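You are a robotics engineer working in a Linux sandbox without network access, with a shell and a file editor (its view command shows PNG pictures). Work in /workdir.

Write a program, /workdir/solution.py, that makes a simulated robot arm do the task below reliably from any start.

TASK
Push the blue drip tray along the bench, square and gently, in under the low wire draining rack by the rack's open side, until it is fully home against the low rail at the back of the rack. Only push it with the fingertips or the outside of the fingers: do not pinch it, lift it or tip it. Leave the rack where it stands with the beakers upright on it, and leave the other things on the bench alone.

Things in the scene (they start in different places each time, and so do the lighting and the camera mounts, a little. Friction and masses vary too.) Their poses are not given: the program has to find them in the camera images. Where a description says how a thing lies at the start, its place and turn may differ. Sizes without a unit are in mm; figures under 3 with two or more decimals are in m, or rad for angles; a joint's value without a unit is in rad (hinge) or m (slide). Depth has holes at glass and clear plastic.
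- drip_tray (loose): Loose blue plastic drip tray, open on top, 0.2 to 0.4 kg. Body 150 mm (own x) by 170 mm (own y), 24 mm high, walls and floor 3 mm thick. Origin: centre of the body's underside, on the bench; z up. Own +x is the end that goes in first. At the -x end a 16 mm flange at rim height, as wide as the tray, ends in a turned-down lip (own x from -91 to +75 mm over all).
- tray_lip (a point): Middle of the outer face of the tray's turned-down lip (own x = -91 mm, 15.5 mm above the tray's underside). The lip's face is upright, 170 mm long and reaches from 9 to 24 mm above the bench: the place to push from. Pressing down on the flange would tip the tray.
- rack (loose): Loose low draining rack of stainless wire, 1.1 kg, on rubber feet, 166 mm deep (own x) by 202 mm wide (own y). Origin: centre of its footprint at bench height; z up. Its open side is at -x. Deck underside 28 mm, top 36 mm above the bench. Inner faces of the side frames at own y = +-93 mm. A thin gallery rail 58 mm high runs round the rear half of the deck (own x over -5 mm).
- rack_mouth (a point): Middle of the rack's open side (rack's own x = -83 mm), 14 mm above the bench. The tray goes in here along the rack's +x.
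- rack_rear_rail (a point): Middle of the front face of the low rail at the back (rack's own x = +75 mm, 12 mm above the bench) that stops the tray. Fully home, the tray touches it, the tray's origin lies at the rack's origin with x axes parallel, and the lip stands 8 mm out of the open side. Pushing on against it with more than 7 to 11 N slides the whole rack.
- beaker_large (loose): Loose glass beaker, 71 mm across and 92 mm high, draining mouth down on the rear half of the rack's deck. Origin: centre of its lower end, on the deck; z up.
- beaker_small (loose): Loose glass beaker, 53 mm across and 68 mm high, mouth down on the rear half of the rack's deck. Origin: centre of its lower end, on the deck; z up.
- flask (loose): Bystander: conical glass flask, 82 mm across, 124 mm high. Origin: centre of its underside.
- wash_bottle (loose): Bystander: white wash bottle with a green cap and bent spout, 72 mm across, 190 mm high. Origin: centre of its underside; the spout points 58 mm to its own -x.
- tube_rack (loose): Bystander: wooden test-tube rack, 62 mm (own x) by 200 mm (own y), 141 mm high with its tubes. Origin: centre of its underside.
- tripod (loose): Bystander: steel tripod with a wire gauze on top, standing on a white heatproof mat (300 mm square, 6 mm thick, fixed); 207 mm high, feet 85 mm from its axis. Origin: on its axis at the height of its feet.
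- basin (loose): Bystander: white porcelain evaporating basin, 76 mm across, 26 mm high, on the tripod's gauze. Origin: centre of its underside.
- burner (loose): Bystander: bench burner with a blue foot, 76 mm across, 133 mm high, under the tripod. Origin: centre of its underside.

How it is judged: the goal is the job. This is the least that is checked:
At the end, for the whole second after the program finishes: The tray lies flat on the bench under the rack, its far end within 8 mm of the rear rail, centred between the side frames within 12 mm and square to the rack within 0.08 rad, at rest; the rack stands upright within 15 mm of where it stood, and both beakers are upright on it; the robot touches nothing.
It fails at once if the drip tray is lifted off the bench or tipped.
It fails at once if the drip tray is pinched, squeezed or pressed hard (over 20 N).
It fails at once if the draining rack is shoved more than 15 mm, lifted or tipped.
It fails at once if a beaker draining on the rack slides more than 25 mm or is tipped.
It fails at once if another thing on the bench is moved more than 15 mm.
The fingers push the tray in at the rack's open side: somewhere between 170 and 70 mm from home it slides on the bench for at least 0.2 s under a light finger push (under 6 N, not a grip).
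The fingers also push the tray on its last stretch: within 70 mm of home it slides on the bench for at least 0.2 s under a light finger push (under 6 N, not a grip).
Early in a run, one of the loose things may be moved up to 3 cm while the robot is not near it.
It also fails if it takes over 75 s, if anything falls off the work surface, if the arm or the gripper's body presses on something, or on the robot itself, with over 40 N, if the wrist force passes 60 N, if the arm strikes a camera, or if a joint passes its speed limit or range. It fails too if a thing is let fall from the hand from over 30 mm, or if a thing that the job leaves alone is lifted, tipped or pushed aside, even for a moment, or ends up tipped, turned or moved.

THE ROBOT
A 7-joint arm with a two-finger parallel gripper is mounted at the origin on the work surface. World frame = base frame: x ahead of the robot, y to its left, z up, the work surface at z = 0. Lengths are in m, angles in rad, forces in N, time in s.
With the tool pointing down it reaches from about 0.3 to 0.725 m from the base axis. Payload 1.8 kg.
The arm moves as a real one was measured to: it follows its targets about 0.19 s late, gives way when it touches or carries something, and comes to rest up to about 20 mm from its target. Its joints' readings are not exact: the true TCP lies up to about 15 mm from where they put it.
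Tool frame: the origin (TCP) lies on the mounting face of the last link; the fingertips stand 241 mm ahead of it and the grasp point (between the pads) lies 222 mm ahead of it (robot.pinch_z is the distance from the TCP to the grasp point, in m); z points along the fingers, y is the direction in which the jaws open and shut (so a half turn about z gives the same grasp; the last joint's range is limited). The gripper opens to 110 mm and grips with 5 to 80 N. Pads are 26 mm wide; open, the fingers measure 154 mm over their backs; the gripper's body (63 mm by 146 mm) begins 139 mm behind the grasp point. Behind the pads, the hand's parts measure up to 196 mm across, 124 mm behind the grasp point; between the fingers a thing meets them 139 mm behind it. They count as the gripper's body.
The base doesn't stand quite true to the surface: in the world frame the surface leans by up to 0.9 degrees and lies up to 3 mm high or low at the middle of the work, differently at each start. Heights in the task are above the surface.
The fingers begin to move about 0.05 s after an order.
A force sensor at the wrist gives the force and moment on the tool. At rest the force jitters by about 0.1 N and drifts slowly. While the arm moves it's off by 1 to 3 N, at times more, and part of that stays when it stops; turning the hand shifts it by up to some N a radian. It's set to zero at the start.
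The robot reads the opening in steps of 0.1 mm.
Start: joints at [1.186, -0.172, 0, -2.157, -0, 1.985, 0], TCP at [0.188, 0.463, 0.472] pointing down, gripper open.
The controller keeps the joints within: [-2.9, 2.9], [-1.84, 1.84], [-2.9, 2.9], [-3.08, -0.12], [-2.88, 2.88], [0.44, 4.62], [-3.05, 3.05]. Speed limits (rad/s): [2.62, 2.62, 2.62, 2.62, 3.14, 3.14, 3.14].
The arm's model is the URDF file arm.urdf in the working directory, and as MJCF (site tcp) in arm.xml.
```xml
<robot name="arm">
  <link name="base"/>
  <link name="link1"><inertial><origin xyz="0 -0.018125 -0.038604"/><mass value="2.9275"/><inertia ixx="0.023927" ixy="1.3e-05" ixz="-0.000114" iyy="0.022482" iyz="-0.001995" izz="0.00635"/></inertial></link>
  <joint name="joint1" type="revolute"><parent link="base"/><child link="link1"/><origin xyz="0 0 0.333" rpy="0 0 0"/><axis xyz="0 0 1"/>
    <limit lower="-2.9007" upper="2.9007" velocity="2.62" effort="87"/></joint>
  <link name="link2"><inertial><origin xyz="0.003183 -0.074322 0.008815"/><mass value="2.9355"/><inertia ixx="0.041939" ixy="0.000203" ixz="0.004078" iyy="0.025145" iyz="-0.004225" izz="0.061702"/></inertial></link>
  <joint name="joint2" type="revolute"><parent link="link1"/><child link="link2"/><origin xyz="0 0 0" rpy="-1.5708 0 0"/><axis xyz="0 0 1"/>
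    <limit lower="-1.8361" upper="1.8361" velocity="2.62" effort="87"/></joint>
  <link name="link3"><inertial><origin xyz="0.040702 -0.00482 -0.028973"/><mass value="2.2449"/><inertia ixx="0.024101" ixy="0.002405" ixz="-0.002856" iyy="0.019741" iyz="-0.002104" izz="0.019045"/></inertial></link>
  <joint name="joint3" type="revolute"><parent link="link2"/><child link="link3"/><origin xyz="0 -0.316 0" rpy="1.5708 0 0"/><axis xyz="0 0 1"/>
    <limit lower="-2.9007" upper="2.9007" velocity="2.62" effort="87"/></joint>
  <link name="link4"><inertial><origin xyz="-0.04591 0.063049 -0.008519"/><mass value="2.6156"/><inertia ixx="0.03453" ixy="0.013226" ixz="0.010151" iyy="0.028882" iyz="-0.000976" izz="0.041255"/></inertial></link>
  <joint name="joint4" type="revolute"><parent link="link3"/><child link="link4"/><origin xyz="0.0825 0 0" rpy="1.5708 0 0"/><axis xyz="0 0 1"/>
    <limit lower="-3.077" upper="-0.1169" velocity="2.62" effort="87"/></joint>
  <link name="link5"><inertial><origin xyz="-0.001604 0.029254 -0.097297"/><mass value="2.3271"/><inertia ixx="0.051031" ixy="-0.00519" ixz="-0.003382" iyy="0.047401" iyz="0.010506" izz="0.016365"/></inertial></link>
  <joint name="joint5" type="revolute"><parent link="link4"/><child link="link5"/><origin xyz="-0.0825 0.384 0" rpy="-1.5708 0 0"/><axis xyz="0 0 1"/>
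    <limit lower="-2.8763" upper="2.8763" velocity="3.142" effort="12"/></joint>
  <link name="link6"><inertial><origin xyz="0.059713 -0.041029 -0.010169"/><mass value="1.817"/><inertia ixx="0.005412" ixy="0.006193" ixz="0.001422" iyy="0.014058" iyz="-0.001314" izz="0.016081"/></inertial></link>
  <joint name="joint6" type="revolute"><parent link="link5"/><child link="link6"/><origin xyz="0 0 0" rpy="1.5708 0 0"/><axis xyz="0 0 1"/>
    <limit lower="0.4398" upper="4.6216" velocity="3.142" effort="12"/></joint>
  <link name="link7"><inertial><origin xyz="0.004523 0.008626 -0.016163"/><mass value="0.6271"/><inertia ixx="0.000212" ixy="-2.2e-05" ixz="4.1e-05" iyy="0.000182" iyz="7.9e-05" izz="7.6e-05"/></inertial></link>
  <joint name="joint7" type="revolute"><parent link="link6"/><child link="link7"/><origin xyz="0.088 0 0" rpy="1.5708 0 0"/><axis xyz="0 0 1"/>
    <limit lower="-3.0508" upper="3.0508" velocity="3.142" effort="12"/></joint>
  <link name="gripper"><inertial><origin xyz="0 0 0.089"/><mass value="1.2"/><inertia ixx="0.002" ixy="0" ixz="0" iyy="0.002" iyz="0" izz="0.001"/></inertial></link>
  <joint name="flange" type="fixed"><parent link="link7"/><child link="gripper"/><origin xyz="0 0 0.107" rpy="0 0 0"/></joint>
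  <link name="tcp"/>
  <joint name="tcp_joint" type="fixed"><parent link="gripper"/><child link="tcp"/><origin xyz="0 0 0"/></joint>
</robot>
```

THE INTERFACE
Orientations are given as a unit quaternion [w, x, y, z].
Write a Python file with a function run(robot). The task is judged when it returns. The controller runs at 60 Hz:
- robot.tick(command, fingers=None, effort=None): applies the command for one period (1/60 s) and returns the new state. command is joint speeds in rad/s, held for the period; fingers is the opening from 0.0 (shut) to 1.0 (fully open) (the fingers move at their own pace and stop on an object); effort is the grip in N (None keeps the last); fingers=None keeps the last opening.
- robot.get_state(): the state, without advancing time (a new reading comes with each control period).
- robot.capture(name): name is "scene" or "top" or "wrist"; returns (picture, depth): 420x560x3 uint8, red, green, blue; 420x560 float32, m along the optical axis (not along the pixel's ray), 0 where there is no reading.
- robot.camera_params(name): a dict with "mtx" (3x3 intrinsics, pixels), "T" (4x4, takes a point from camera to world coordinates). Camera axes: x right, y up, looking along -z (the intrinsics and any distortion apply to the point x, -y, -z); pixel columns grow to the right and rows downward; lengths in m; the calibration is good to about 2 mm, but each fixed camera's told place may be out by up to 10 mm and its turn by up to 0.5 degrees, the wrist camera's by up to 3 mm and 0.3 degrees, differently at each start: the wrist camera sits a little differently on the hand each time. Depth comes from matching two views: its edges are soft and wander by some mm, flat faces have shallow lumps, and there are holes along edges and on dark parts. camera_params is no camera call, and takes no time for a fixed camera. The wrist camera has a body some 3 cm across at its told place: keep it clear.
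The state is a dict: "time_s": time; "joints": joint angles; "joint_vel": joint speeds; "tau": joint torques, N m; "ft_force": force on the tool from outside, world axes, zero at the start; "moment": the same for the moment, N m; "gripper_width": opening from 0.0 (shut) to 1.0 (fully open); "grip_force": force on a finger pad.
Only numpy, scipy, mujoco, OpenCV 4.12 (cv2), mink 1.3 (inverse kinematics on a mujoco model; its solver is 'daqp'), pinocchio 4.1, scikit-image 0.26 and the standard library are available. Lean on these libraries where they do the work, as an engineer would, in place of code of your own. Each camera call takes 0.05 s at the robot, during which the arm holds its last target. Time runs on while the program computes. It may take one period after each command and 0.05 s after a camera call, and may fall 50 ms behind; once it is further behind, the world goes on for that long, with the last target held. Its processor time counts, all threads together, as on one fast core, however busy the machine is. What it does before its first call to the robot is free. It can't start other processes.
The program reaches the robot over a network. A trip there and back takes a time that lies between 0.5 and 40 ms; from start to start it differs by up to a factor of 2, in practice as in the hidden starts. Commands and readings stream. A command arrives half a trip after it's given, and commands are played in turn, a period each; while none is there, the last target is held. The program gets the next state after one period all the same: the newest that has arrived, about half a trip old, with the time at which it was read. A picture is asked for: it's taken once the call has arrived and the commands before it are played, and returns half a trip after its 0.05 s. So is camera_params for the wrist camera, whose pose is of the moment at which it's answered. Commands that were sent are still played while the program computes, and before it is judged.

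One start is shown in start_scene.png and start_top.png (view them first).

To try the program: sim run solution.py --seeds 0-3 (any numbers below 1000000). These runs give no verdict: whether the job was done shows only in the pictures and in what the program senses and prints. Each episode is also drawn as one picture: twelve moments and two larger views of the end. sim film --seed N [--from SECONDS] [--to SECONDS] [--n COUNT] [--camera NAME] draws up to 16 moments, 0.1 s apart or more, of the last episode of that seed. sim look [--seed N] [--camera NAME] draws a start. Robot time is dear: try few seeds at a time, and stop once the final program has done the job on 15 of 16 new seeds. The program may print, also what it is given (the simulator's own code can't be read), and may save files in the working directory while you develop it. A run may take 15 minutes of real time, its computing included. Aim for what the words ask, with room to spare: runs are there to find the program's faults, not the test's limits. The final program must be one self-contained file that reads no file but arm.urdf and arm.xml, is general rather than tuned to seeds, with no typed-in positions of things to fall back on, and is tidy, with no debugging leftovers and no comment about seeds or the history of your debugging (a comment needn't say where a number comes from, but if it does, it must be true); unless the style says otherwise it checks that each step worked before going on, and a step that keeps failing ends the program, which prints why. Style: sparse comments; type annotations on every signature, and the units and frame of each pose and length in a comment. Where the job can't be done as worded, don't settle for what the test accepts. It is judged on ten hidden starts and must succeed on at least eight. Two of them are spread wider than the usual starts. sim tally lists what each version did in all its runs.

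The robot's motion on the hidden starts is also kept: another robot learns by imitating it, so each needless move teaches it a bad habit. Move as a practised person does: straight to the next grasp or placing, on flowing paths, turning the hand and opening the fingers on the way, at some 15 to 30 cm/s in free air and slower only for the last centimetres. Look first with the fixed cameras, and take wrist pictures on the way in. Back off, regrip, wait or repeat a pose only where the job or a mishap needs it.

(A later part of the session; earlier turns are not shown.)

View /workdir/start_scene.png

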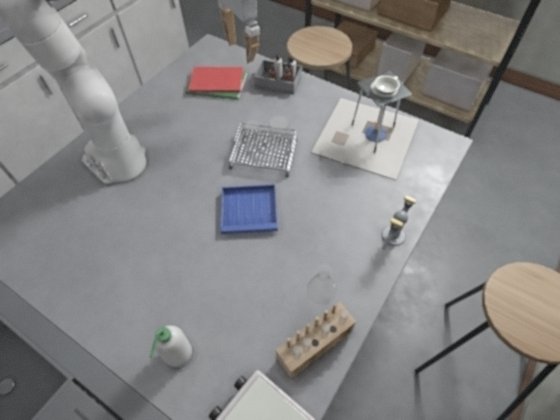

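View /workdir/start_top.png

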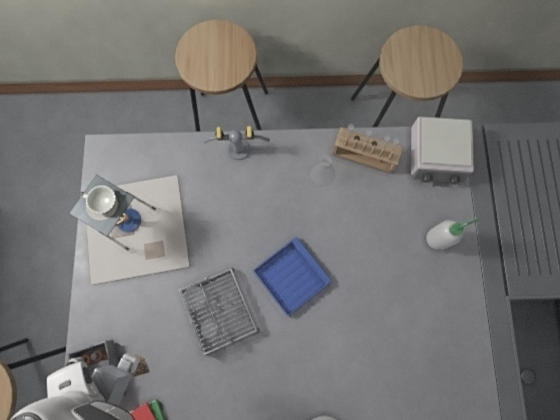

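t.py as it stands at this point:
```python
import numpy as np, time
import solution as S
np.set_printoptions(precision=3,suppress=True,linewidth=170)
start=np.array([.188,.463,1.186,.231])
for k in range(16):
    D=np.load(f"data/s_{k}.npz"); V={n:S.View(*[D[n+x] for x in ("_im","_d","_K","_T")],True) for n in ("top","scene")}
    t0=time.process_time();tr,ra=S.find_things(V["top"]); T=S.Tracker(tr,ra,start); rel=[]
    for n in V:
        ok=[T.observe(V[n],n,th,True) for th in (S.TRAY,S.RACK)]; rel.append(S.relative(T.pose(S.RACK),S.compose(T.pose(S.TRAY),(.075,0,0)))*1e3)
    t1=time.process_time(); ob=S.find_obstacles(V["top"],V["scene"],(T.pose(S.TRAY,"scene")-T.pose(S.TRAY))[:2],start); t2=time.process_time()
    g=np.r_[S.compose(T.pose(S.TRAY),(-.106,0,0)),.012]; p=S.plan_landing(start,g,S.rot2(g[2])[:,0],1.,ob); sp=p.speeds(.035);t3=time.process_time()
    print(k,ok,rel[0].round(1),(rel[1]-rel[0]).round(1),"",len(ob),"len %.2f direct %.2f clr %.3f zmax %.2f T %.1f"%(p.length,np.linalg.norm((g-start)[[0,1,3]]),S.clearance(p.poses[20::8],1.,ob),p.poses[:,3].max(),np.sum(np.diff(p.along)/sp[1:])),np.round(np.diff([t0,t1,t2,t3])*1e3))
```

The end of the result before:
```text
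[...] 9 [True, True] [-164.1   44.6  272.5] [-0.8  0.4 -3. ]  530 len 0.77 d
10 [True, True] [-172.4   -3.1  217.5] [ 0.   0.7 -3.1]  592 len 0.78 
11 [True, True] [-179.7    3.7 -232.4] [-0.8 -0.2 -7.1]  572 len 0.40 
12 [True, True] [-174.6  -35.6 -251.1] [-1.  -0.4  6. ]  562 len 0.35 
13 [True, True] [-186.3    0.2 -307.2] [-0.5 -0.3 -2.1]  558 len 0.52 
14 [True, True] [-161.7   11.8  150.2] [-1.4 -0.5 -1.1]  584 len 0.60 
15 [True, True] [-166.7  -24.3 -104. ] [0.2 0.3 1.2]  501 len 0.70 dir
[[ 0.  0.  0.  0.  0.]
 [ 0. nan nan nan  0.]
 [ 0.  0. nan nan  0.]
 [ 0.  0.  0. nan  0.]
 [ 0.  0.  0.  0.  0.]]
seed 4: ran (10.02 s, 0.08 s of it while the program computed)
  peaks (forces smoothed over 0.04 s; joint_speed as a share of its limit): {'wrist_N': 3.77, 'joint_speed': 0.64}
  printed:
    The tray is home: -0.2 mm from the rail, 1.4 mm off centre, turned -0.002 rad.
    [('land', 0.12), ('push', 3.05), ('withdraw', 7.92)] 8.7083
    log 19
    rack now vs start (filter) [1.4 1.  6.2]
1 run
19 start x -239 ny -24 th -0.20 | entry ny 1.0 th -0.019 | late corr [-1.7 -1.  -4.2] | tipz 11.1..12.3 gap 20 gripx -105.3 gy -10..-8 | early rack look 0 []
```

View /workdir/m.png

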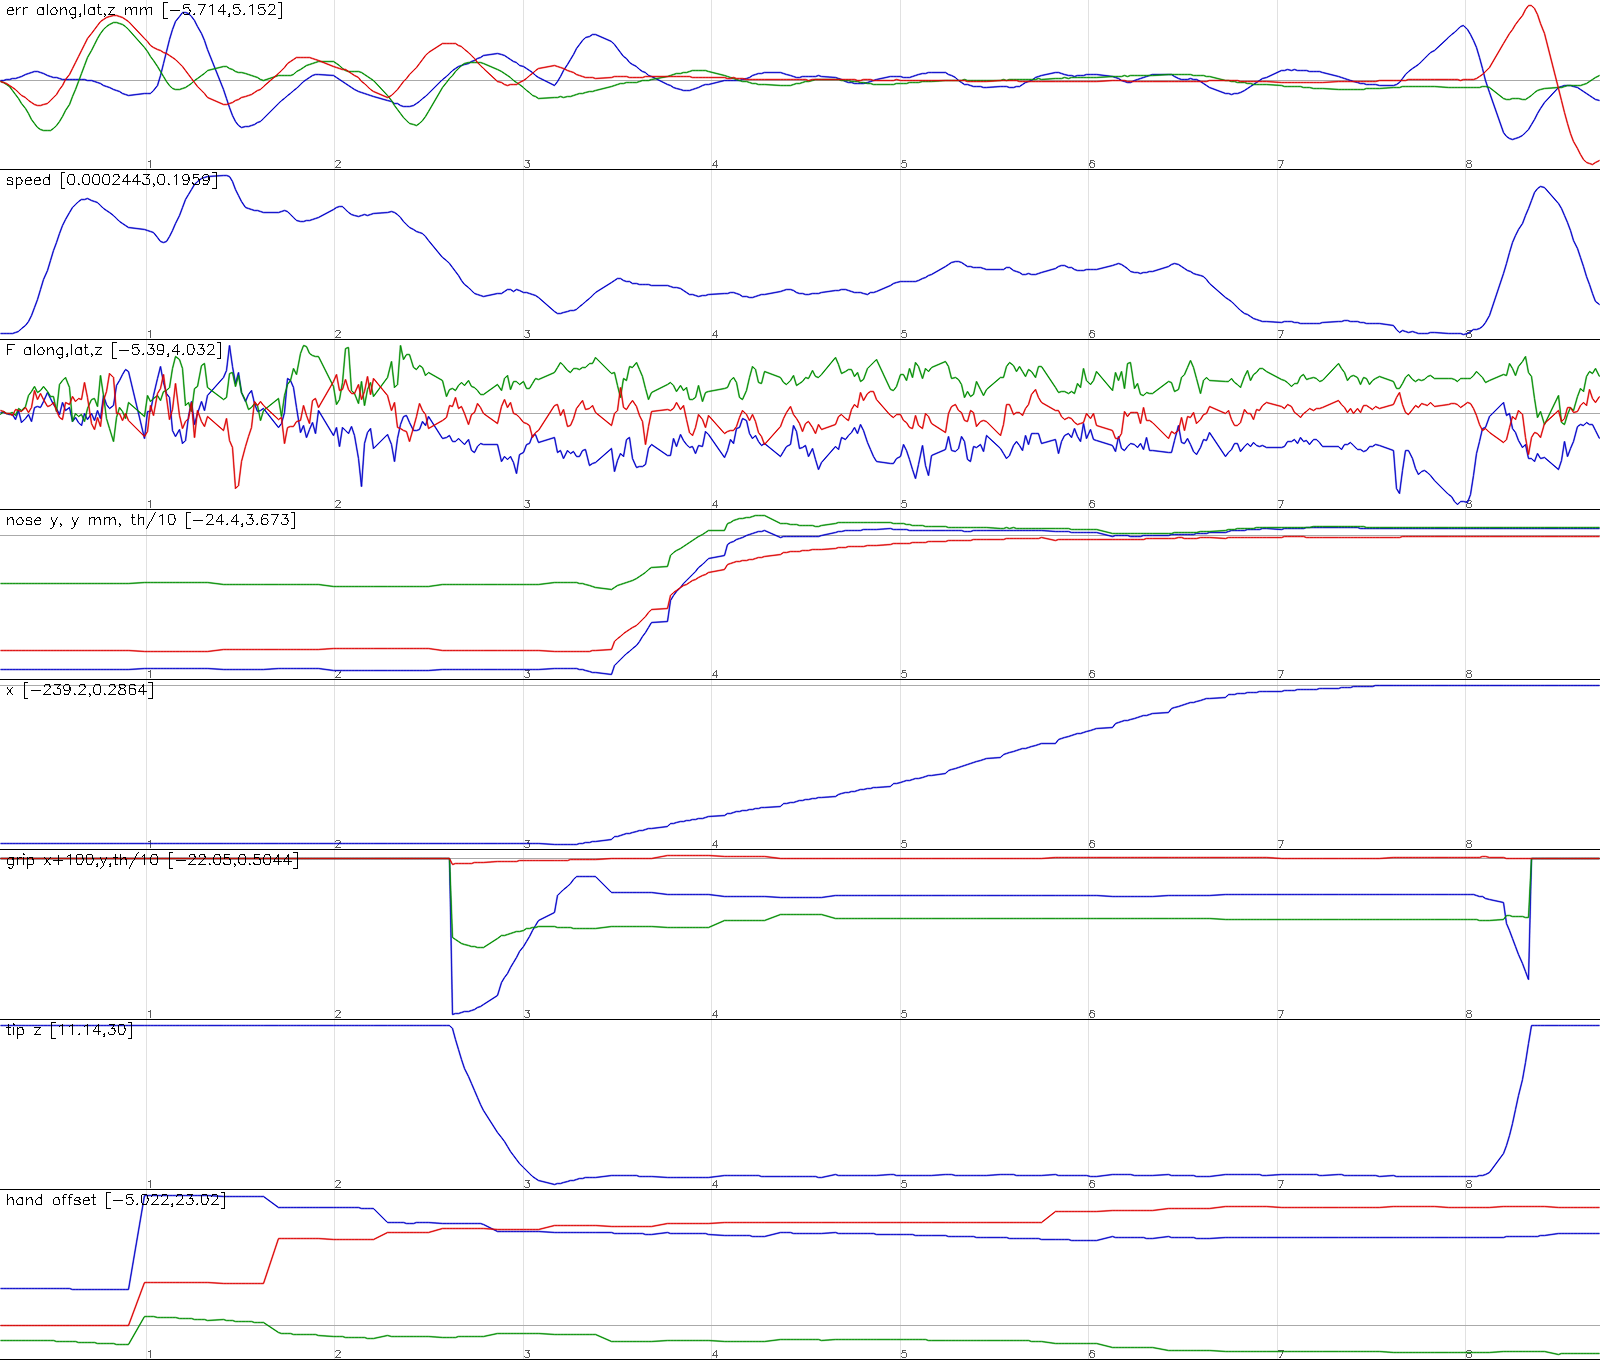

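```bash
cd /workdir; sed -n '1,/^# -* moving/p' solution.py; awk 'length>120' solution.py
```

```text
"""Push the drip tray in under the draining rack with two spread fingertips.

Lengths are in m, angles in rad, forces in N and times in s. Poses are in the world frame unless
said otherwise. A planar pose is (x, y, heading); a hand pose is (x, y, heading, z) of the point
between the fingertips, with the tool pointing down and its x axis along the heading.
"""
from __future__ import annotations

from dataclasses import dataclass
from itertools import product
from typing import Any, Callable

import cv2
import mink
import mujoco
import numpy as np
from scipy.interpolate import BSpline
from scipy.spatial.transform import Rotation

cv2.setNumThreads(1)
Array = np.ndarray

# Tray and rack, m, in their own frames.
LIP_X, NOSE_X, TRAY_HALF_Y, RIM_Z, LIP_BOTTOM_Z = -0.091, 0.075, 0.085, 0.024, 0.009
RACK_HALF_X, RACK_HALF_Y, SLOT_HALF_Y = 0.083, 0.101, 0.093
BAR_Z, BAR_RADIUS, GALLERY_Z, GALLERY_FROM_X = 0.032, 0.004, 0.056, -0.005
WIRE_Z, WIRE_PITCH = 0.035, 0.014
GLASS_TOP = 0.13  # m over the bench, the tallest glassware

# The hand, m, in the tool frame.
TIP_Z = 0.241  # from the TCP to the fingertips
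FINGER_X = 0.012  # half the width of a finger where it meets the tray
FINGER_Y = 0.004  # its thickness there
PUSH_HEIGHT = 0.012  # m, fingertips over the bench

DT = 1 / 60  # s, control period
CAPTURE_TIME = 0.065  # s for which a picture holds the arm's target
PICTURE_AGE = 0.054  # s, of a picture when it arrives

# The arm's impedance (SI units, at the joints and at the TCP), friction and delay, roughly as identified.
JOINT_STIFFNESS, TCP_STIFFNESS = np.diag([40.0, 30, 50, 25, 35, 25, 10]), np.repeat([400.0, 15], 3)
JOINT_DAMPING, TCP_DAMPING = np.diag([4.0, 6, 5, 5, 3, 2, 1]), np.repeat([37.0, 2], 3)
FRICTION = np.array([0.6, 1.1, 0.25, 0.9, 0.35, 0.58, 0.37])  # N m
DELAY = 0.078  # s
BEARING_ERROR = -0.014  # rad about the base axis, the joint readings' usual error as the cameras show it
SPEED_LIMIT = 0.8 * np.array([2.62, 2.62, 2.62, 2.62, 3.14, 3.14, 3.14])  # rad/s

AIR_SPEED, TOUCH_SPEED, STEER_SPEED, SLIDE_SPEED, SEAT_SPEED = 0.28, 0.035, 0.05, 0.08, 0.012  # m/s
ACCELERATION = 0.5  # m/s^2
TURN_SPEED = 2.0  # rad/s
LANDING_GAP, STANDOFF = 0.019, 0.005  # m between fingers and tray: while they come down, and as the push begins
ATTEMPTS = 4


class Failure(Exception):
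    """A step that did not work."""


def wrap(angle: float) -> float:
    return (angle + np.pi) % (2 * np.pi) - np.pi


def rot2(angle: float) -> Array:
    c, s = np.cos(angle), np.sin(angle)
    return np.array([[c, -s], [s, c]])


def compose(frame: Array, local: Array | tuple[float, float, float]) -> Array:
    """The planar pose `local`, given in `frame`, expressed in that frame's parent."""
    return np.append(frame[:2] + rot2(frame[2]) @ local[:2], frame[2] + local[2])


def relative(frame: Array, pose: Array) -> Array:
    """The planar `pose` expressed in `frame`."""
    return np.append(rot2(-frame[2]) @ (pose[:2] - frame[:2]), wrap(pose[2] - frame[2]))


def ease(share: Array | float) -> Array:
    share = np.clip(share, 0, 1)
    return share * share * (3 - 2 * share)


# ---------------------------------------------------------------- seeing

def fit_bench(points: Array, tolerance: float) -> Array:
    """(a, b, c) of z = a x + b y + c, m: the best supported plane with nothing under it."""
    design, z = np.c_[points[:, :2], np.ones(len(points))], points[:, 2]
    picks = np.random.default_rng(0).integers(len(points), size=(80, 3))
    planes = (np.linalg.pinv(design[picks]) @ z[picks][..., None])[..., 0]
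    above = z - planes @ design.T
    plane = planes[np.argmax((abs(above) < tolerance).sum(1) - 3 * (above < -2 * tolerance).sum(1))]
    for _ in range(2):
        near = abs(z - design @ plane) < tolerance
        plane = np.linalg.lstsq(design[near], z[near], rcond=None)[0]
    return plane


class View:
    """A picture whose camera is levelled so that the bench lies at z = 0."""

    def __init__(self, rgb: Array, depth: Array, mtx: Array, camera: Array, fixed: bool) -> None:
        """`camera` is the 4x4 camera-to-world pose, m."""
        rows, cols = depth.shape
        right = ((np.arange(cols) - mtx[0, 2]) / mtx[0, 0]).astype(np.float32)
        up = ((mtx[1, 2] - np.arange(rows)) / mtx[1, 1]).astype(np.float32)
        turn, eye = camera[:3, :3], camera[:3, 3]
        red, self.green, blue = (channel.astype(np.float32) for channel in cv2.split(rgb))
        self.blueness = (blue - red) / (blue + red + 20)
        v, u = np.mgrid[4:rows:10, 4:cols:10].reshape(2, -1)
        points = (np.c_[right[u], up[v], -np.ones(len(u))] * depth[v, u, None]) @ turn.T + eye
        low = (depth[v, u] > 0) & (abs(points[:, 2]) < 0.05) & (self.blueness[v, u] < 0.15)
        if fixed:
            low &= (np.hypot(points[:, 0], points[:, 1]) < 0.8) & (points[:, 0] > 0.15)
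        if low.sum() < 100:
            raise Failure("the bench is not visible")
        self.bench = fit_bench(points[low], 0.004 if fixed else 0.0015)
        pivot = points[low].mean(0) if fixed else eye.copy()
        pivot[2] = self.bench @ (pivot[0], pivot[1], 1)
        scale = eye[2] / (eye[2] - pivot[2]) if fixed else 1.0  # far depth readings are biased
        pivot = eye + scale * (pivot - eye)
        level = Rotation.from_rotvec([-self.bench[1], self.bench[0], 0]).as_matrix()
        self.turn = level @ turn
        self.eye = level @ (eye - pivot) + (pivot[0], pivot[1], 0)
        self.rays = right, up
        self.depth = depth * np.float32(scale)
        self.height = self.coordinate(2)  # m over the bench, NaN without a reading
        self.projection = mtx @ np.diag([1.0, -1, -1]) @ self.turn.T @ np.c_[np.eye(3), -self.eye]
        self.pixel = self.eye[2] / mtx[0, 0]  # m on the bench

    def coordinate(self, axis: int) -> Array:
        """One world coordinate, m, of every pixel."""
        a, b, c = self.turn[axis].astype(np.float32)
        value = (a * self.rays[0] + (b * self.rays[1] - c)[:, None]) * self.depth + np.float32(self.eye[axis])
        value[self.depth == 0] = np.nan
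        return value

    def project(self, points: Array) -> Array:
        """Pixel columns and rows of world points, m."""
        uvw = points @ self.projection[:, :3].T + self.projection[:, 3]
        return (uvw[..., :2] / uvw[..., 2:]).astype(np.float32)

    def sample(self, image: Array, points: Array) -> Array:
        """The image's values at an (n, m, 3) grid of world points, m; NaN outside the picture."""
        return cv2.remap(image, self.project(points), None, cv2.INTER_LINEAR, borderValue=np.nan)


def widen(mask: Array, pixels: int) -> Array:
    return cv2.dilate(mask.astype(np.uint8), np.ones((2 * pixels + 1,) * 2, np.uint8)) > 0


def glass_holes(view: View) -> Array:
    """The holes in the depth that are too large to be speckle."""
    return widen(~widen(view.depth > 0, 2), 2)


def tray_cover(view: View) -> Array:
    """Per pixel: 1 on the tray, 0 beside it, NaN where something higher is in the way."""
    blue = view.blueness > 0.15
    full = np.median(view.blueness[blue][::7]) if blue.any() else 0.3
    cover = np.clip(view.blueness / full, 0, 1)
    cover[widen((view.height > RIM_Z + 0.03) | ((view.height > RIM_Z + 0.002 + 2 * view.pixel) & ~blue), 2)] = np.nan
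    return cover


def rack_cover(view: View) -> Array:
    """Per pixel: 1 at the height of the rack's deck, 0 on the bench or the tray, NaN behind glass or tall things."""
    holes = np.isnan(view.height)
    known = np.where(holes, np.float32(0), view.height)
    height = np.where(holes, cv2.blur(known, (3, 3)) / np.maximum(cv2.blur(np.float32(~holes), (3, 3)), 0.01), known)
    cover = np.clip(height / BAR_Z, 0, 1)
    blue, fringe = view.blueness > 0.15, max(1, round(0.003 / view.pixel))
    cover[blue | (widen(blue, fringe) & ~widen(height > RIM_Z + 0.005, fringe))] = 0
    cover[widen(~widen(~holes, 1) | (height > GALLERY_Z + 0.015), 3)] = np.nan
    return cover


def edge(start: tuple[float, float], end: tuple[float, float], z: tuple[float, float], radius: float = 0.0) -> Array:
    """Samples along one side of an anticlockwise outline: x, y, outward normal, lowest and highest z, bar radius, m."""
    side = np.subtract(end, start)
    length = np.linalg.norm(side)
    margin = min(0.008, 0.3 * length)
    along = np.linspace(margin, length - margin, max(3, int(length / 0.004))) / length
    rest = side[1] / length, -side[0] / length, *z, radius
    return np.c_[start + along[:, None] * side, np.tile(rest, (len(along), 1))]


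@dataclass
class Thing:
    """How a thing shows in pictures; m, in its own frame."""
    name: str
    slot: slice  # its place in the tracker's state
    box: tuple[float, float, float]  # least x, greatest x, half width
    top: float
    edges: Array
    cover: Callable[[View], Array]
    bias: dict[str, float]  # per camera, the error that no fit averages out


def describe_tray() -> Thing:
    x, y, wall, flange = NOSE_X, TRAY_HALF_Y, (0.0, RIM_Z), (RIM_Z - 0.003, RIM_Z)
    edges = [edge((-x, -y), (x, -y), wall), edge((x, -y), (x, y), wall), edge((x, y), (-x, y), wall),
             edge((LIP_X, y), (LIP_X, -y), (LIP_BOTTOM_Z, RIM_Z)),
             edge((LIP_X, -y), (LIP_X + 0.008, -y), flange), edge((LIP_X + 0.008, y), (LIP_X, y), flange)]
    return Thing("tray", slice(0, 3), (LIP_X, x, y), RIM_Z, np.vstack(edges), tray_cover,
                 {"top": 0.001, "scene": 0.0012, "wrist": 0.0005})


def describe_rack() -> Thing:
    x, y, split = RACK_HALF_X - BAR_RADIUS, RACK_HALF_Y - BAR_RADIUS, GALLERY_FROM_X
    bar, gallery = (BAR_Z, BAR_Z), (BAR_Z, GALLERY_Z)
    sides = [((-x, y), (-x, -y), bar), ((-x, -y), (split, -y), bar), ((split, y), (-x, y), bar),
             ((split, -y), (x, -y), gallery), ((x, -y), (x, y), gallery), ((x, y), (split, y), gallery)]
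    return Thing("rack", slice(3, 6), (-RACK_HALF_X, RACK_HALF_X, RACK_HALF_Y), BAR_Z,
                 np.vstack([edge(*side, BAR_RADIUS) for side in sides]), rack_cover,
                 {"top": 0.002, "scene": 0.003, "wrist": 0.0007})


TRAY, RACK = describe_tray(), describe_rack()


def search(view: View, thing: Thing, cover: Array, guess: Array, reach: float, turns: Array) -> tuple[Array, float]:
    """The planar pose within `reach` m and `turns` rad of the guess whose outline stands out most, and its score."""
    cell, half, band = 0.004, 37, 0.014
    steps = np.arange(-half - round(reach / cell), half + round(reach / cell) + 1) * cell
    x, y = np.meshgrid(guess[0] + steps, guess[1] + steps)
    plan = np.nan_to_num(view.sample(cover, np.dstack([x, y, np.full_like(x, thing.top)])) - 0.4)
    grid = np.dstack(np.meshgrid(*[np.arange(-half, half + 1) * cell] * 2))
    back, front, side = thing.box
    best = guess, -np.inf
    for heading in guess[2] + turns:
        own = grid @ rot2(heading)
        outside = np.maximum.reduce([back - own[..., 0], own[..., 0] - front, abs(own[..., 1]) - side])
        kernel = np.where(abs(outside) < band, -np.sin(np.pi * outside / band), 0).astype(np.float32)
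        _, score, _, (col, row) = cv2.minMaxLoc(cv2.matchTemplate(plan, kernel / kernel.clip(0).sum(), cv2.TM_CCORR))
        if score > best[1]:
            best = np.array([x[0, col + half], y[row + half, 0], heading]), score
    return best


def fit_outline(view: View, thing: Thing, cover: Array, guess: Array) -> tuple[Array, Array] | None:
    """The planar pose that fits the visible part of the outline near the guess, and its 3x3 covariance."""
    pose = guess.copy()
    noise = 0.0005 + 0.5 * view.pixel  # m
    prior = np.diag(np.array([0.05, 0.05, 0.5, noise]) ** -2)  # the fourth unknown is the swelling by blur
    for window in (0.016, 0.009):
        arm, normal = thing.edges[:, :2] @ rot2(pose[2]).T, thing.edges[:, 2:4] @ rot2(pose[2]).T
        slant = ((view.eye[:2] - pose[:2] - arm) * normal).sum(1) / (view.eye[2] - thing.top)
        z = np.where(slant > 0, thing.edges[:, 4], thing.edges[:, 5])
        inward = np.linspace(window, -window, 37)
        across = inward + (thing.edges[:, 6] * np.hypot(1, slant))[:, None]
        xy = (pose[:2] + arm)[:, None] + across[..., None] * normal[:, None]
        profile = view.sample(cover, np.dstack([xy, np.broadcast_to(z[:, None], across.shape)]))
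        first = np.argmax(~(profile < 0.5), axis=1)
        outer, inner = (np.take_along_axis(profile, first[:, None] + k, 1)[:, 0] for k in (-1, 0))
        seen = (first > 2) & (inner >= 0.5)
        if seen.sum() < 15:
            return None
        offset = inward[first[seen]] + (inner - 0.5)[seen] / (inner - outer)[seen] * (inward[0] - inward[1])
        design = np.c_[normal, arm[:, 0] * normal[:, 1] - arm[:, 1] * normal[:, 0], np.ones(len(arm))][seen]
        step = np.zeros(4)
        for spread in np.geomspace(window, 1.5 * noise, 6):
            # Neighbouring samples share their errors, so each counts for a fraction.
            weight = 0.15 / noise ** 2 / (1 + ((offset - design @ step) / spread) ** 2) ** 2
            covariance = np.linalg.inv(design.T @ (design * weight[:, None]) + prior)
            step = covariance @ design.T @ (weight * offset)
        pose += step[:3]
    if (abs(offset - design @ step) < 2 * noise).sum() < max(15, 0.6 * len(offset)):
        return None
    return pose, covariance[:3, :3]


def hide_rack(view: View, cover: Array, rack: Array) -> None:
    """Blank out of the cover what lies behind the deck of the rack at this planar pose."""
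    corners = np.array([(1, 1), (-1, 1), (-1, -1), (1, -1)]) * (RACK_HALF_X + 0.005, RACK_HALF_Y + 0.005)
    deck = np.c_[rack[:2] + corners @ rot2(rack[2]).T, np.full(4, BAR_Z)]
    cv2.fillConvexPoly(cover, view.project(deck).round().astype(np.int32), np.nan)


def align_wires(view: View, cover: Array, rack: Array) -> Array:
    """The rack's planar pose, shifted sideways and turned a little so that its lengthwise wires lie on bright lines."""
    light = np.log(view.green + 10)
    ridges = np.where(np.isnan(cover), np.float32(0), np.tanh(8 * (light - cv2.GaussianBlur(light, (0, 0), 2))))
    deck = product(np.linspace(-0.07, 0.07, 24), np.arange(-6, 7) * WIRE_PITCH)
    frames = product(np.linspace(-0.075, -0.012, 40), np.array([-1, 1]) * (RACK_HALF_Y - BAR_RADIUS))
    wires = np.array([*deck, *frames])
    tries = product([0.0], np.linspace(-0.005, 0.005, 11), np.linspace(-0.04, 0.04, 13))
    poses = [compose(rack, change) for change in tries]
    xy = np.array([pose[:2] + wires @ rot2(pose[2]).T for pose in poses])
    scores = np.nan_to_num(view.sample(ridges, np.dstack([xy, np.full(xy.shape[:2], WIRE_Z)]))).mean(1)
    return poses[np.argmax(scores)] if scores.max() > 0.15 else rack


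def find_things(view: View) -> tuple[Array, Array]:
    """Rough planar poses of the tray and of the rack that it faces, with no earlier knowledge."""
    cover = tray_cover(view)
    count, labels, stats, _ = cv2.connectedComponentsWithStats(np.uint8((cover > 0.6) & (view.height > -0.015)))
    if count < 2:
        raise Failure("no blue tray in view")
    blob = labels == 1 + np.argmax(stats[1:, cv2.CC_STAT_AREA])
    centre, _, degrees = cv2.minAreaRect(np.c_[view.coordinate(0)[blob], view.coordinate(1)[blob]])
    strip = np.dstack(np.meshgrid(np.linspace(-0.078, -0.066, 5), np.linspace(-0.065, 0.065, 20)))

    def flange_height(heading: float) -> float:
        points = np.dstack([strip @ rot2(heading).T + centre, np.full(strip.shape[:2], RIM_Z)])
        return float(np.nansum(view.sample(view.height, points)))

    guess = np.array([*centre, wrap(max(np.radians(degrees + np.arange(4) * 90), key=flange_height))])
    tray, tray_score = search(view, TRAY, cover, guess, 0.03, np.linspace(-0.1, 0.1, 5))
    ahead = compose(tray, (0.26, 0, 0))
    rack, rack_score = search(view, RACK, rack_cover(view), ahead, 0.2, np.linspace(-0.9, 0.9, 31))
    if tray_score < 0.3 or rack_score < 0.25:
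        raise Failure("no tray with a rack ahead of it in view")
    return tray, rack


def find_obstacles(top: View, side: View, side_offset: Array, hand: Array) -> Array:
    """(n, 3) points, m, on the tops of whatever stands on the bench, with the robot left out.

    Glass is where both cameras look into a hole in the depth; `side_offset` (x, y), m, takes top to side.
    """
    x, y, z = top.coordinate(0), top.coordinate(1), top.height
    robot = widen((z > 0.28) | ((np.hypot(x - hand[0], y - hand[1]) < 0.13) & (z > 0.15)), 5)
    solid = (z > GALLERY_Z - 0.01) & ~robot
    v, u = np.nonzero(glass_holes(top) & ~robot)
    rays = np.c_[top.rays[0][u], top.rays[1][v], -np.ones(len(u))][::1 + len(u) // 4000] @ top.turn.T
    glass = top.eye + rays * ((np.linspace(0.01, GLASS_TOP, 7)[:, None, None] - top.eye[2]) / rays[:, 2:])
    if len(rays):
        ceiling = np.where(glass_holes(side), np.float32(1), np.nan_to_num(side.height))
        glass = glass[~(side.sample(ceiling, glass + np.append(side_offset, 0)) < glass[..., 2] + 0.01)]
    points = np.vstack([np.c_[x[solid], y[solid], z[solid]], glass.reshape(-1, 3)])
    points = points[abs(np.hypot(points[:, 0], points[:, 1]) - 0.575) < 0.325]
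    points = points[np.argsort(-points[:, 2])]
    return points[np.unique(np.round(points[:, :2] / 0.012) @ (1000, 1), return_index=True)[1]]


class Tracker:
    """Kalman filter on the planar poses of tray and rack, in the world frame as the top camera has it.

    It also learns the planar errors of the scene camera and of the hand's pose by the joint readings.
    """
    OFFSETS = {"scene": slice(6, 9), "wrist": slice(9, 12)}
    MOVED = np.diag([0.03, 0.03, 0.15]) ** 2  # covariances of planar poses, m and rad
    MISPLACED = np.diag([0.012, 0.012, 0.02]) ** 2

    def __init__(self, tray: Array, rack: Array, hand: Array) -> None:
        self.state = np.r_[tray, rack, np.zeros(3), BEARING_ERROR * np.array([-hand[1], hand[0], 0])]
        self.covariance = np.kron(np.diag([1, 1, 0, 0]), self.MOVED) + np.kron(np.diag([0, 0, 1, 1]), self.MISPLACED)
        self.pivots = {"scene": tray[:2], "wrist": hand[:2]}
        self.hand = hand[:3]  # by the joint readings
        self.carrying = False

    def pose(self, thing: Thing, camera: str = "top") -> Array:
        """The thing's planar pose as that camera has it; the wrist camera's frame is that of the joint readings."""
        return self.model(thing, camera) @ self.state

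    def model(self, thing: Thing, camera: str) -> Array:
        matrix = np.zeros((3, 12))
        matrix[:, thing.slot] = np.eye(3)
        if camera in self.OFFSETS:
            x, y = self.state[thing.slot][:2] - self.pivots[camera]
            matrix[:, self.OFFSETS[camera]] = [[1, 0, -y], [0, 1, x], [0, 0, 1]]
        return matrix

    def loosen(self, slot: slice, covariance: Array) -> None:
        self.covariance[slot, slot] += covariance

    def follow(self, hand: Array) -> None:
        """Advance to a new hand pose, by the joint readings."""
        offset = self.OFFSETS["wrist"]
        dx, dy, turn = hand[:3] - self.hand
        travel = np.hypot(dx, dy)
        before = self.hand - self.state[offset]
        self.state[offset] += BEARING_ERROR * np.array([-dy, dx, 0])
        drift = np.diag([6e-5 * travel + 6e-6 * abs(turn)] * 2 + [1e-4 * travel])
        self.covariance += np.kron(np.outer(*[(-int(self.carrying), 0, 0, 1)] * 2), drift)
        if self.carrying:
            tray = compose(hand[:3] - self.state[offset], relative(before, self.pose(TRAY)))
            self.state[TRAY.slot] = *tray[:2], self.state[2] + turn
            self.loosen(TRAY.slot, np.diag([2e-4, 2e-4, 1e-2]) * travel)
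        self.hand, self.pivots["wrist"] = hand[:3], hand[:2]

    def observe(self, view: View, camera: str, thing: Thing, wide: bool) -> bool:
        """Take in a picture and say whether it showed the thing; `wide` allows for the thing having been moved."""
        cover, guess = thing.cover(view), self.pose(thing, camera)
        if thing is TRAY and camera != "wrist":  # from afar the wires do not show as being in the way
            hide_rack(view, cover, self.pose(RACK, camera))
        if wide:
            found, score = search(view, thing, cover, guess, 0.048, np.linspace(-0.16, 0.16, 5))
            guess = found if score > 0.2 else guess
        fit = fit_outline(view, thing, cover, guess)
        if fit is None:
            return False
        pose, spread = fit
        if thing is RACK and camera != "wrist":  # from afar the edges in the depth wander too much
            pose = align_wires(view, cover, pose)
        model = self.model(thing, camera)
        surprise = pose - model @ self.state
        noise = spread + np.diag([1, 1, 36]) * thing.bias[camera] ** 2
        if surprise @ np.linalg.solve(model @ self.covariance @ model.T + noise, surprise) > 20:
            if np.trace(spread[:2, :2]) > 0.003 ** 2:
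                return False
            self.loosen(thing.slot, self.MOVED)
            if camera != "wrist":  # the move may have been taken for an error of the joint readings
                self.loosen(self.OFFSETS["wrist"], self.MISPLACED)
        gain = np.linalg.solve(model @ self.covariance @ model.T + noise, model @ self.covariance).T
        self.state += gain @ surprise
        self.covariance -= gain @ model @ self.covariance
        return True


# ---------------------------------------------------------------- moving
```

```bash
cd /workdir; cat > e10.py <<'E'
exec(open("ed.py").read())
rep("np.nansum(view.sample(view.height, points))","np.nansum(view.sample(view.height * cover, points))")
rep("""    top: float
    edges: Array
""","""    top: float  # height of its outline
    edges: Array  # rows as made by edge()
""")
open("solution.py","w").write(s)
E
python e10.py; python t.py | cut -c1-50 | head -16; sim run solution.py --seeds 100-103;  sim run solution.py --seeds 104-107
```

```text
0 [True, True] [-162.3   33.9  151.9] [-0.3  1.3 -
1 [True, True] [-172.4  -11.6  -54.3] [-0.8  0.1 -
2 [True, True] [-170.6   -6.2 -279.6] [ 1.6 -0.   
3 [True, True] [-183.2  -15.6 -226.2] [ 0.9 -2.7  
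4 [True, True] [-163.5  -25.3 -187.4] [ -2.3   1.2
5 [True, True] [-184.   -30.7 -281.8] [-0.5 -0.1  
6 [True, True] [-154.6   -3.1 -109.5] [0.6 0.8 0.4
7 [True, True] [-175.8   38.7  201.8] [-0.1 -0.4 -
8 [True, True] [-154.2  -11.   -85.5] [ 0.2 -1.1 -
9 [True, True] [-164.1   44.6  272.5] [-0.8  0.4 -
10 [True, True] [-172.4   -3.1  217.5] [ 0.   0.7 
11 [True, True] [-179.7    3.7 -232.4] [-0.8 -0.2 
12 [True, True] [-174.6  -35.6 -251.1] [-1.  -0.4 
13 [True, True] [-186.3    0.2 -307.2] [-0.5 -0.3 
14 [True, True] [-161.7   11.8  150.2] [-1.4 -0.5 
15 [True, True] [-166.7  -24.3 -104. ] [0.2 0.3 1.
seed 100: ran (9.61 s, 0.06 s of it while the program computed)
  peaks (forces smoothed over 0.04 s; joint_speed as a share of its limit): {'wrist_N': 3.88, 'joint_speed': 0.58}
  printed:
    The tray is home: -0.0 mm from the rail, 0.7 mm off centre, turned -0.010 rad.
seed 101: ran (11.53 s, 0.06 s of it while the program computed)
  peaks (forces smoothed over 0.04 s; joint_speed as a share of its limit): {'wrist_N': 3.64, 'joint_speed': 0.31}
  printed:
    The tray is home: -0.3 mm from the rail, 1.3 mm off centre, turned 0.000 rad.
seed 102: ran (9.72 s, 0.07 s of it while the program computed)
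  peaks (forces smoothed over 0.04 s; joint_speed as a share of its limit): {'wrist_N': 3.86, 'joint_speed': 0.62}
  printed:
    The tray is home: -0.4 mm from the rail, 0.9 mm off centre, turned -0.003 rad.
seed 103: ran (10.88 s, 0.07 s of it while the program computed)
  peaks (forces smoothed over 0.04 s; joint_speed as a share of its limit): {'wrist_N': 3.47, 'joint_speed': 0.42}
  printed:
    The tray is home: -0.8 mm from the rail, 0.3 mm off centre, turned -0.005 rad.
seed 100 drawn, picture: /workdir/pics/film_43_100.png
seed 101 drawn, picture: /workdir/pics/film_43_101.png
seed 102 drawn, picture: /workdir/pics/film_43_102.png
seed 103 drawn, picture: /workdir/pics/film_43_103.png
4 run
seed 104: ran (10.96 s)
  peaks (forces smoothed over 0.04 s; joint_speed as a share of its limit): {'wrist_N': 3.42, 'joint_speed': 0.61}
  printed:
    The tray is home: -0.6 mm from the rail, 0.8 mm off centre, turned 0.004 rad.
seed 105: ran (10.29 s, 0.07 s of it while the program computed)
  peaks (forces smoothed over 0.04 s; joint_speed as a share of its limit): {'wrist_N': 3.32, 'joint_speed': 0.63}
  printed:
    The tray is home: 0.3 mm from the rail, -0.0 mm off centre, turned 0.001 rad.
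seed 106: ran (10.37 s, 0.07 s of it while the program computed)
  peaks (forces smoothed over 0.04 s; joint_speed as a share of its limit): {'wrist_N': 3.61, 'joint_speed': 0.61}
  printed:
    The tray is home: -1.1 mm from the rail, 0.9 mm off centre, turned -0.011 rad.
seed 107: ran (10.18 s)
  peaks (forces smoothed over 0.04 s; joint_speed as a share of its limit): {'wrist_N': 3.7, 'joint_speed': 0.55}
  printed:
    The tray is home: -0.0 mm from the rail, 1.1 mm off centre, turned 0.005 rad.
seed 104 drawn, picture: /workdir/pics/film_47_104.png
seed 105 drawn, picture: /workdir/pics/film_47_105.png
seed 106 drawn, picture: /workdir/pics/film_47_106.png
seed 107 drawn, picture: /workdir/pics/film_47_107.png
4 run
```

```bash
cd /workdir; sim run solution.py --seeds 108-111 | grep -v drawn;  sim run solution.py --seeds 112-115 | grep -v drawn; python - <<'E'
import cv2,glob,numpy as np
ims=[cv2.imread(glob.glob(f"pics/film_*_{s}.png")[0]) for s in range(100,116)]
W=[i[675:975,60:560] for i in ims]; cv2.imwrite("m.png",np.vstack([np.hstack(W[k*4:k*4+4]) for k in range(4)]))
W=[cv2.resize(np.hstack([i[:225,:300],i[450:675,900:]]),None,fx=.85,fy=.85,interpolation=cv2.INTER_AREA) for i in ims]; 
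W=[cv2.resize(np.hstack([i[:225,40:270],i[450:675,940:1170]]),None,fx=1.08,fy=1.08) for i in ims]
cv2.imwrite("m2.png",np.vstack([np.hstack(W[k*4:k*4+4]) for k in range(4)]))
E
sim tally solution.py
```

View /workdir/m.png

View /workdir/m2.png

```text
seed 108: ran (11.83 s, 0.07 s of it while the program computed)
  peaks (forces smoothed over 0.04 s; joint_speed as a share of its limit): {'wrist_N': 3.93, 'joint_speed': 0.45}
  printed:
    The tray is home: -0.1 mm from the rail, 0.6 mm off centre, turned -0.001 rad.
seed 109: ran (10.91 s, 0.06 s of it while the program computed)
  peaks (forces smoothed over 0.04 s; joint_speed as a share of its limit): {'wrist_N': 3.62, 'joint_speed': 0.35}
  printed:
    The tray is home: 0.3 mm from the rail, -0.1 mm off centre, turned -0.006 rad.
seed 110: ran (10.46 s, 0.07 s of it while the program computed)
  peaks (forces smoothed over 0.04 s; joint_speed as a share of its limit): {'wrist_N': 4.29, 'joint_speed': 0.59}
  printed:
    The tray is home: -0.5 mm from the rail, 0.4 mm off centre, turned -0.003 rad.
seed 111: ran (10.23 s, 0.07 s of it while the program computed)
  peaks (forces smoothed over 0.04 s; joint_speed as a share of its limit): {'wrist_N': 4.09, 'joint_speed': 0.63}
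  printed:
    The tray is home: -0.6 mm from the rail, 1.1 mm off centre, turned 0.012 rad.
4 run
seed 112: ran (10.98 s)
  peaks (forces smoothed over 0.04 s; joint_speed as a share of its limit): {'wrist_N': 3.64, 'joint_speed': 0.63}
  printed:
    The tray is home: -0.5 mm from the rail, 0.9 mm off centre, turned 0.003 rad.
seed 113: ran (10.28 s, 0.07 s of it while the program computed)
  peaks (forces smoothed over 0.04 s; joint_speed as a share of its limit): {'wrist_N': 3.68, 'joint_speed': 0.59}
  printed:
    The tray is home: -0.1 mm from the rail, 1.2 mm off centre, turned -0.003 rad.
seed 114: ran (10.44 s, 0.06 s of it while the program computed)
  peaks (forces smoothed over 0.04 s; joint_speed as a share of its limit): {'wrist_N': 3.28, 'joint_speed': 0.59}
  printed:
    The tray is home: -0.0 mm from the rail, 0.6 mm off centre, turned -0.001 rad.
seed 115: ran (11.42 s, 0.05 s of it while the program computed)
  peaks (forces smoothed over 0.04 s; joint_speed as a share of its limit): {'wrist_N': 3.93, 'joint_speed': 0.33}
  printed:
    The tray is home: 0.1 mm from the rail, 0.4 mm off centre, turned -0.003 rad.
4 run
version 1, grab.py: 1 runs, on seeds 0; peak wrist force 0 N, highest fall 0 mm, largest shift of a thing to be left alone 0 mm
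version 2, grab.py: 15 runs, on seeds 1-15; peak wrist force 0 N, highest fall 0 mm, largest shift of a thing to be left alone 0 mm
version 3, explore.py: 1 runs, on seeds 0; peak wrist force 2 N, highest fall 0 mm, largest shift of a thing to be left alone 0 mm
version 4, dev.py: 9 runs, on seeds 0-2,7,9,11-14; peak wrist force 5 N, highest fall 0 mm, largest shift of a thing to be left alone 0 mm
version 5, dev.py: 5 runs, on seeds 3,5-6,12,15; peak wrist force 7 N, highest fall 0 mm, largest shift of a thing to be left alone 36 mm
version 6, dev.py: 1 runs, on seeds 15; peak wrist force 6 N, highest fall 0 mm, largest shift of a thing to be left alone 1 mm
version 7, dev.py: 7 runs, on seeds 4,7-8,20-23; peak wrist force 6 N, highest fall 0 mm, largest shift of a thing to be left alone 1 mm
version 8, solution.py as it stands: 16 runs, on seeds 100-115; peak wrist force 4 N, highest fall 0 mm, largest shift of a thing to be left alone 0 mm
```

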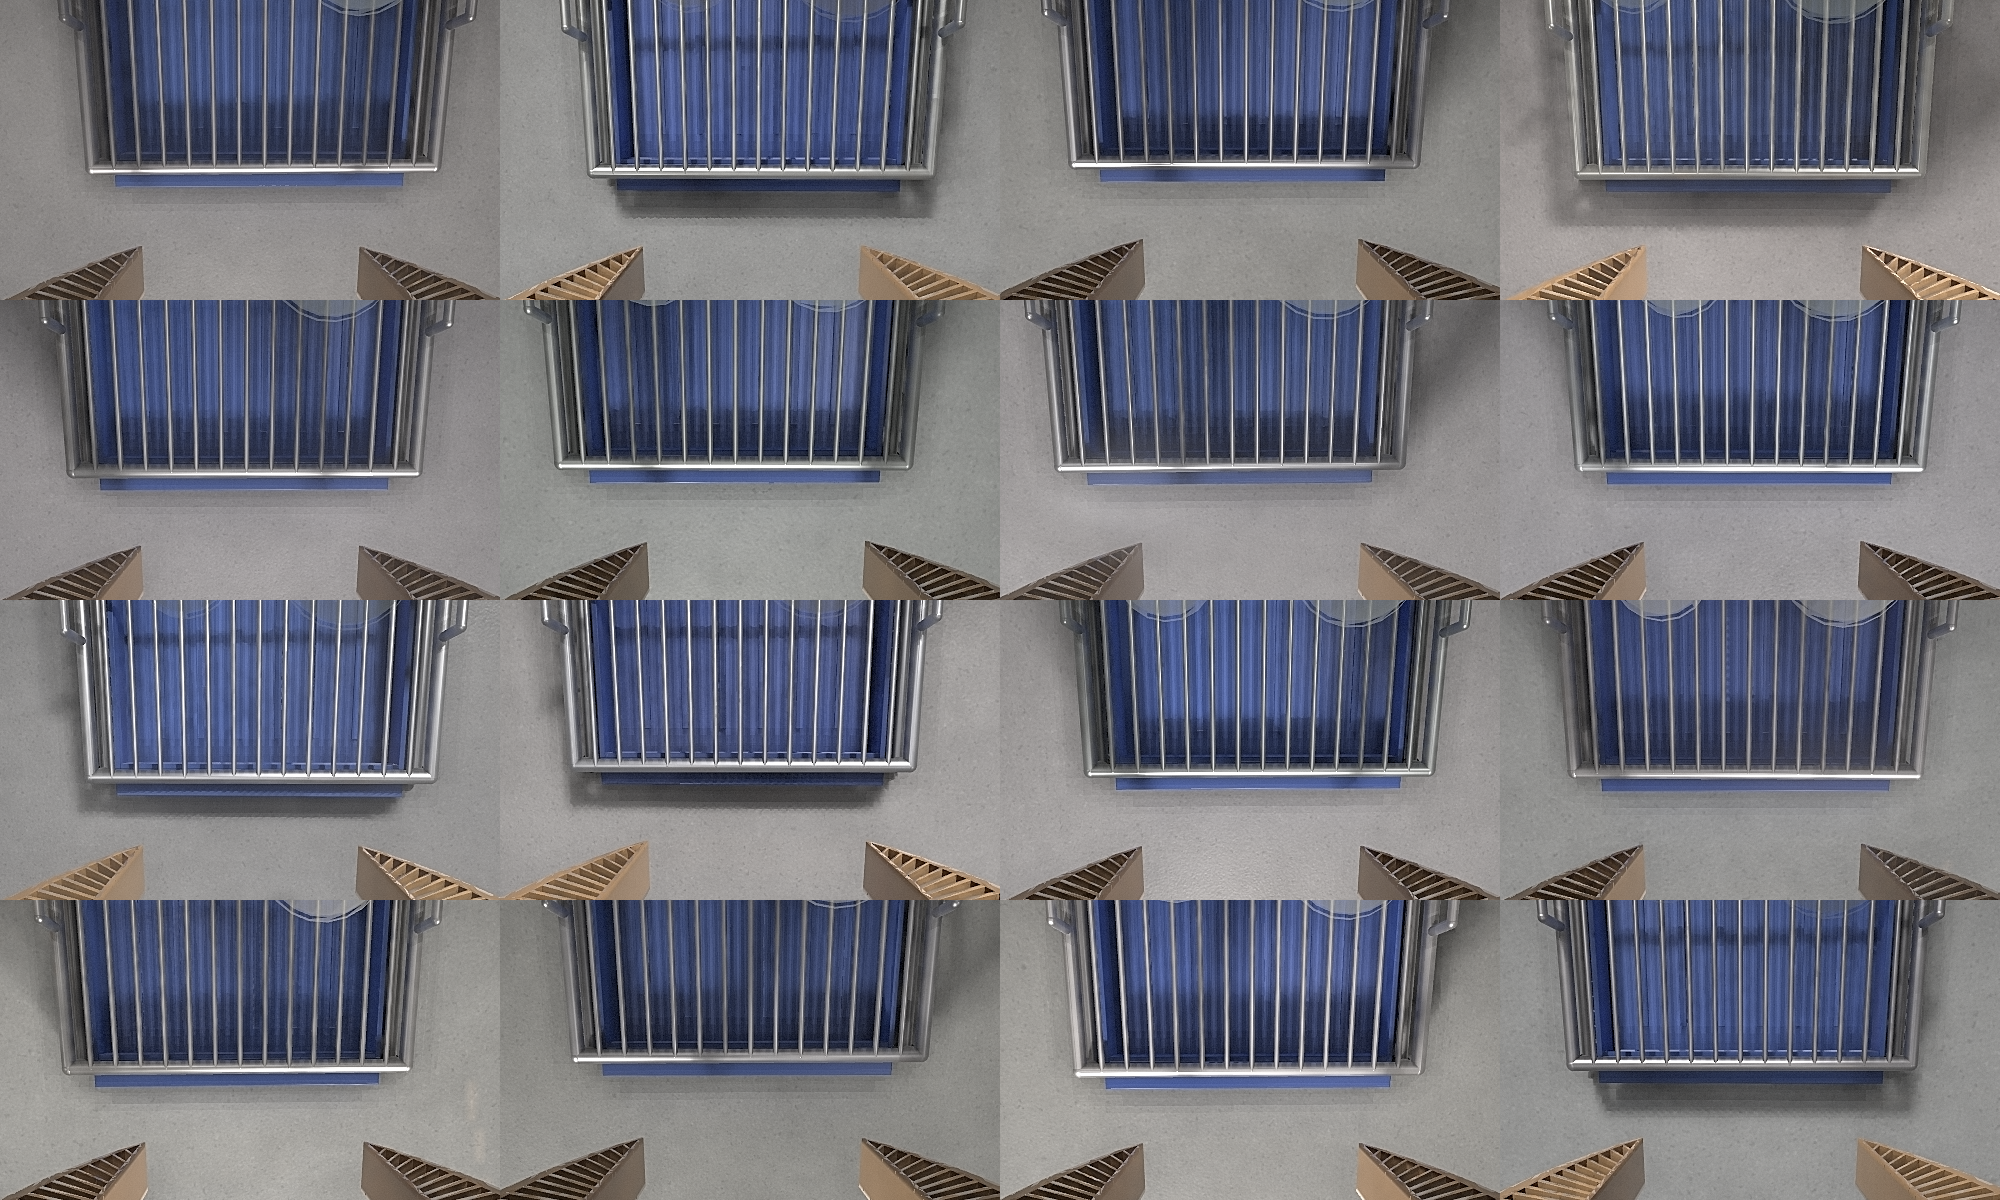

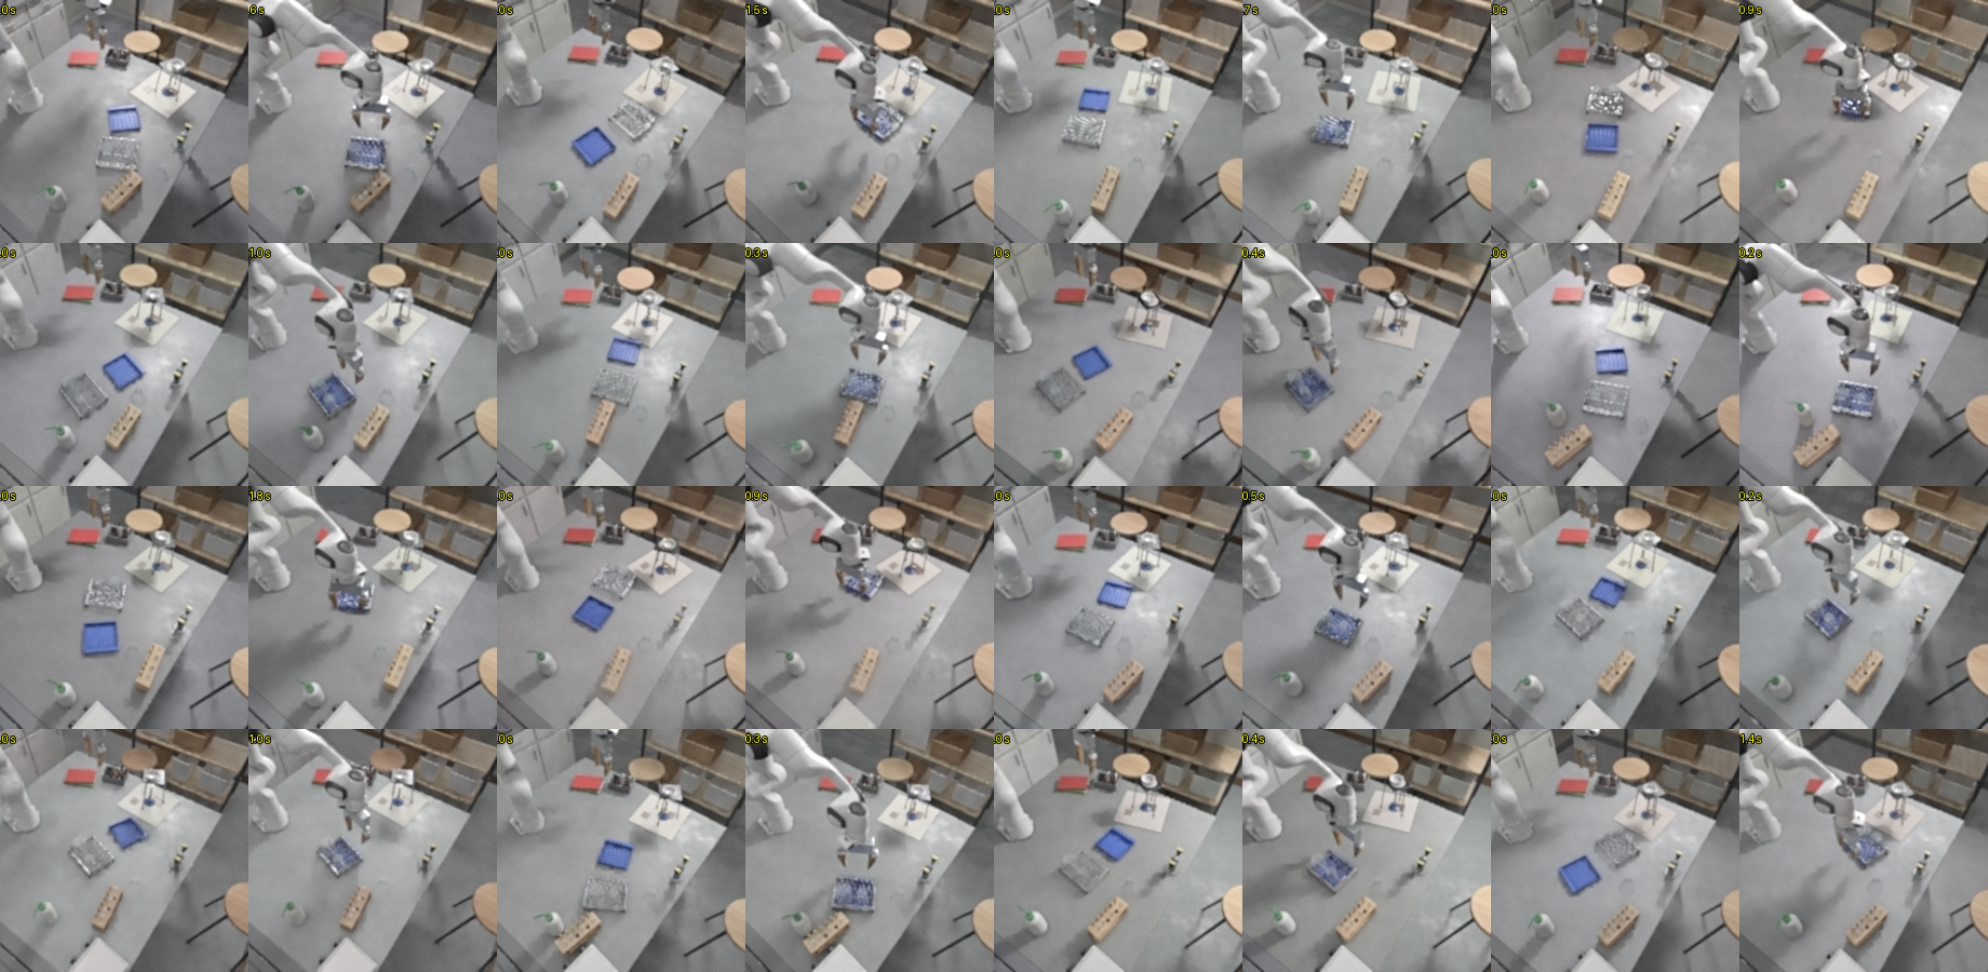

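```bash
cd /workdir; rm -rf data __pycache__ m.png m2.png an.py arm.py armsim.py dev.py e[0-9]*.py ed.py explore.py grab.py landsim.py opt.py ortho.py perc.py plot.py ps2.py pushsim.py sm.py steer.py t.py t[0-9]*.py; ls; sim tally solution.py | tail -1
```

```text
arm.urdf
arm.xml
pics
solution.py
start_scene.png
start_top.png
version 8, solution.py as it stands: 16 runs, on seeds 100-115; peak wrist force 4 N, highest fall 0 mm, largest shift of a thing to be left alone 0 mm
```

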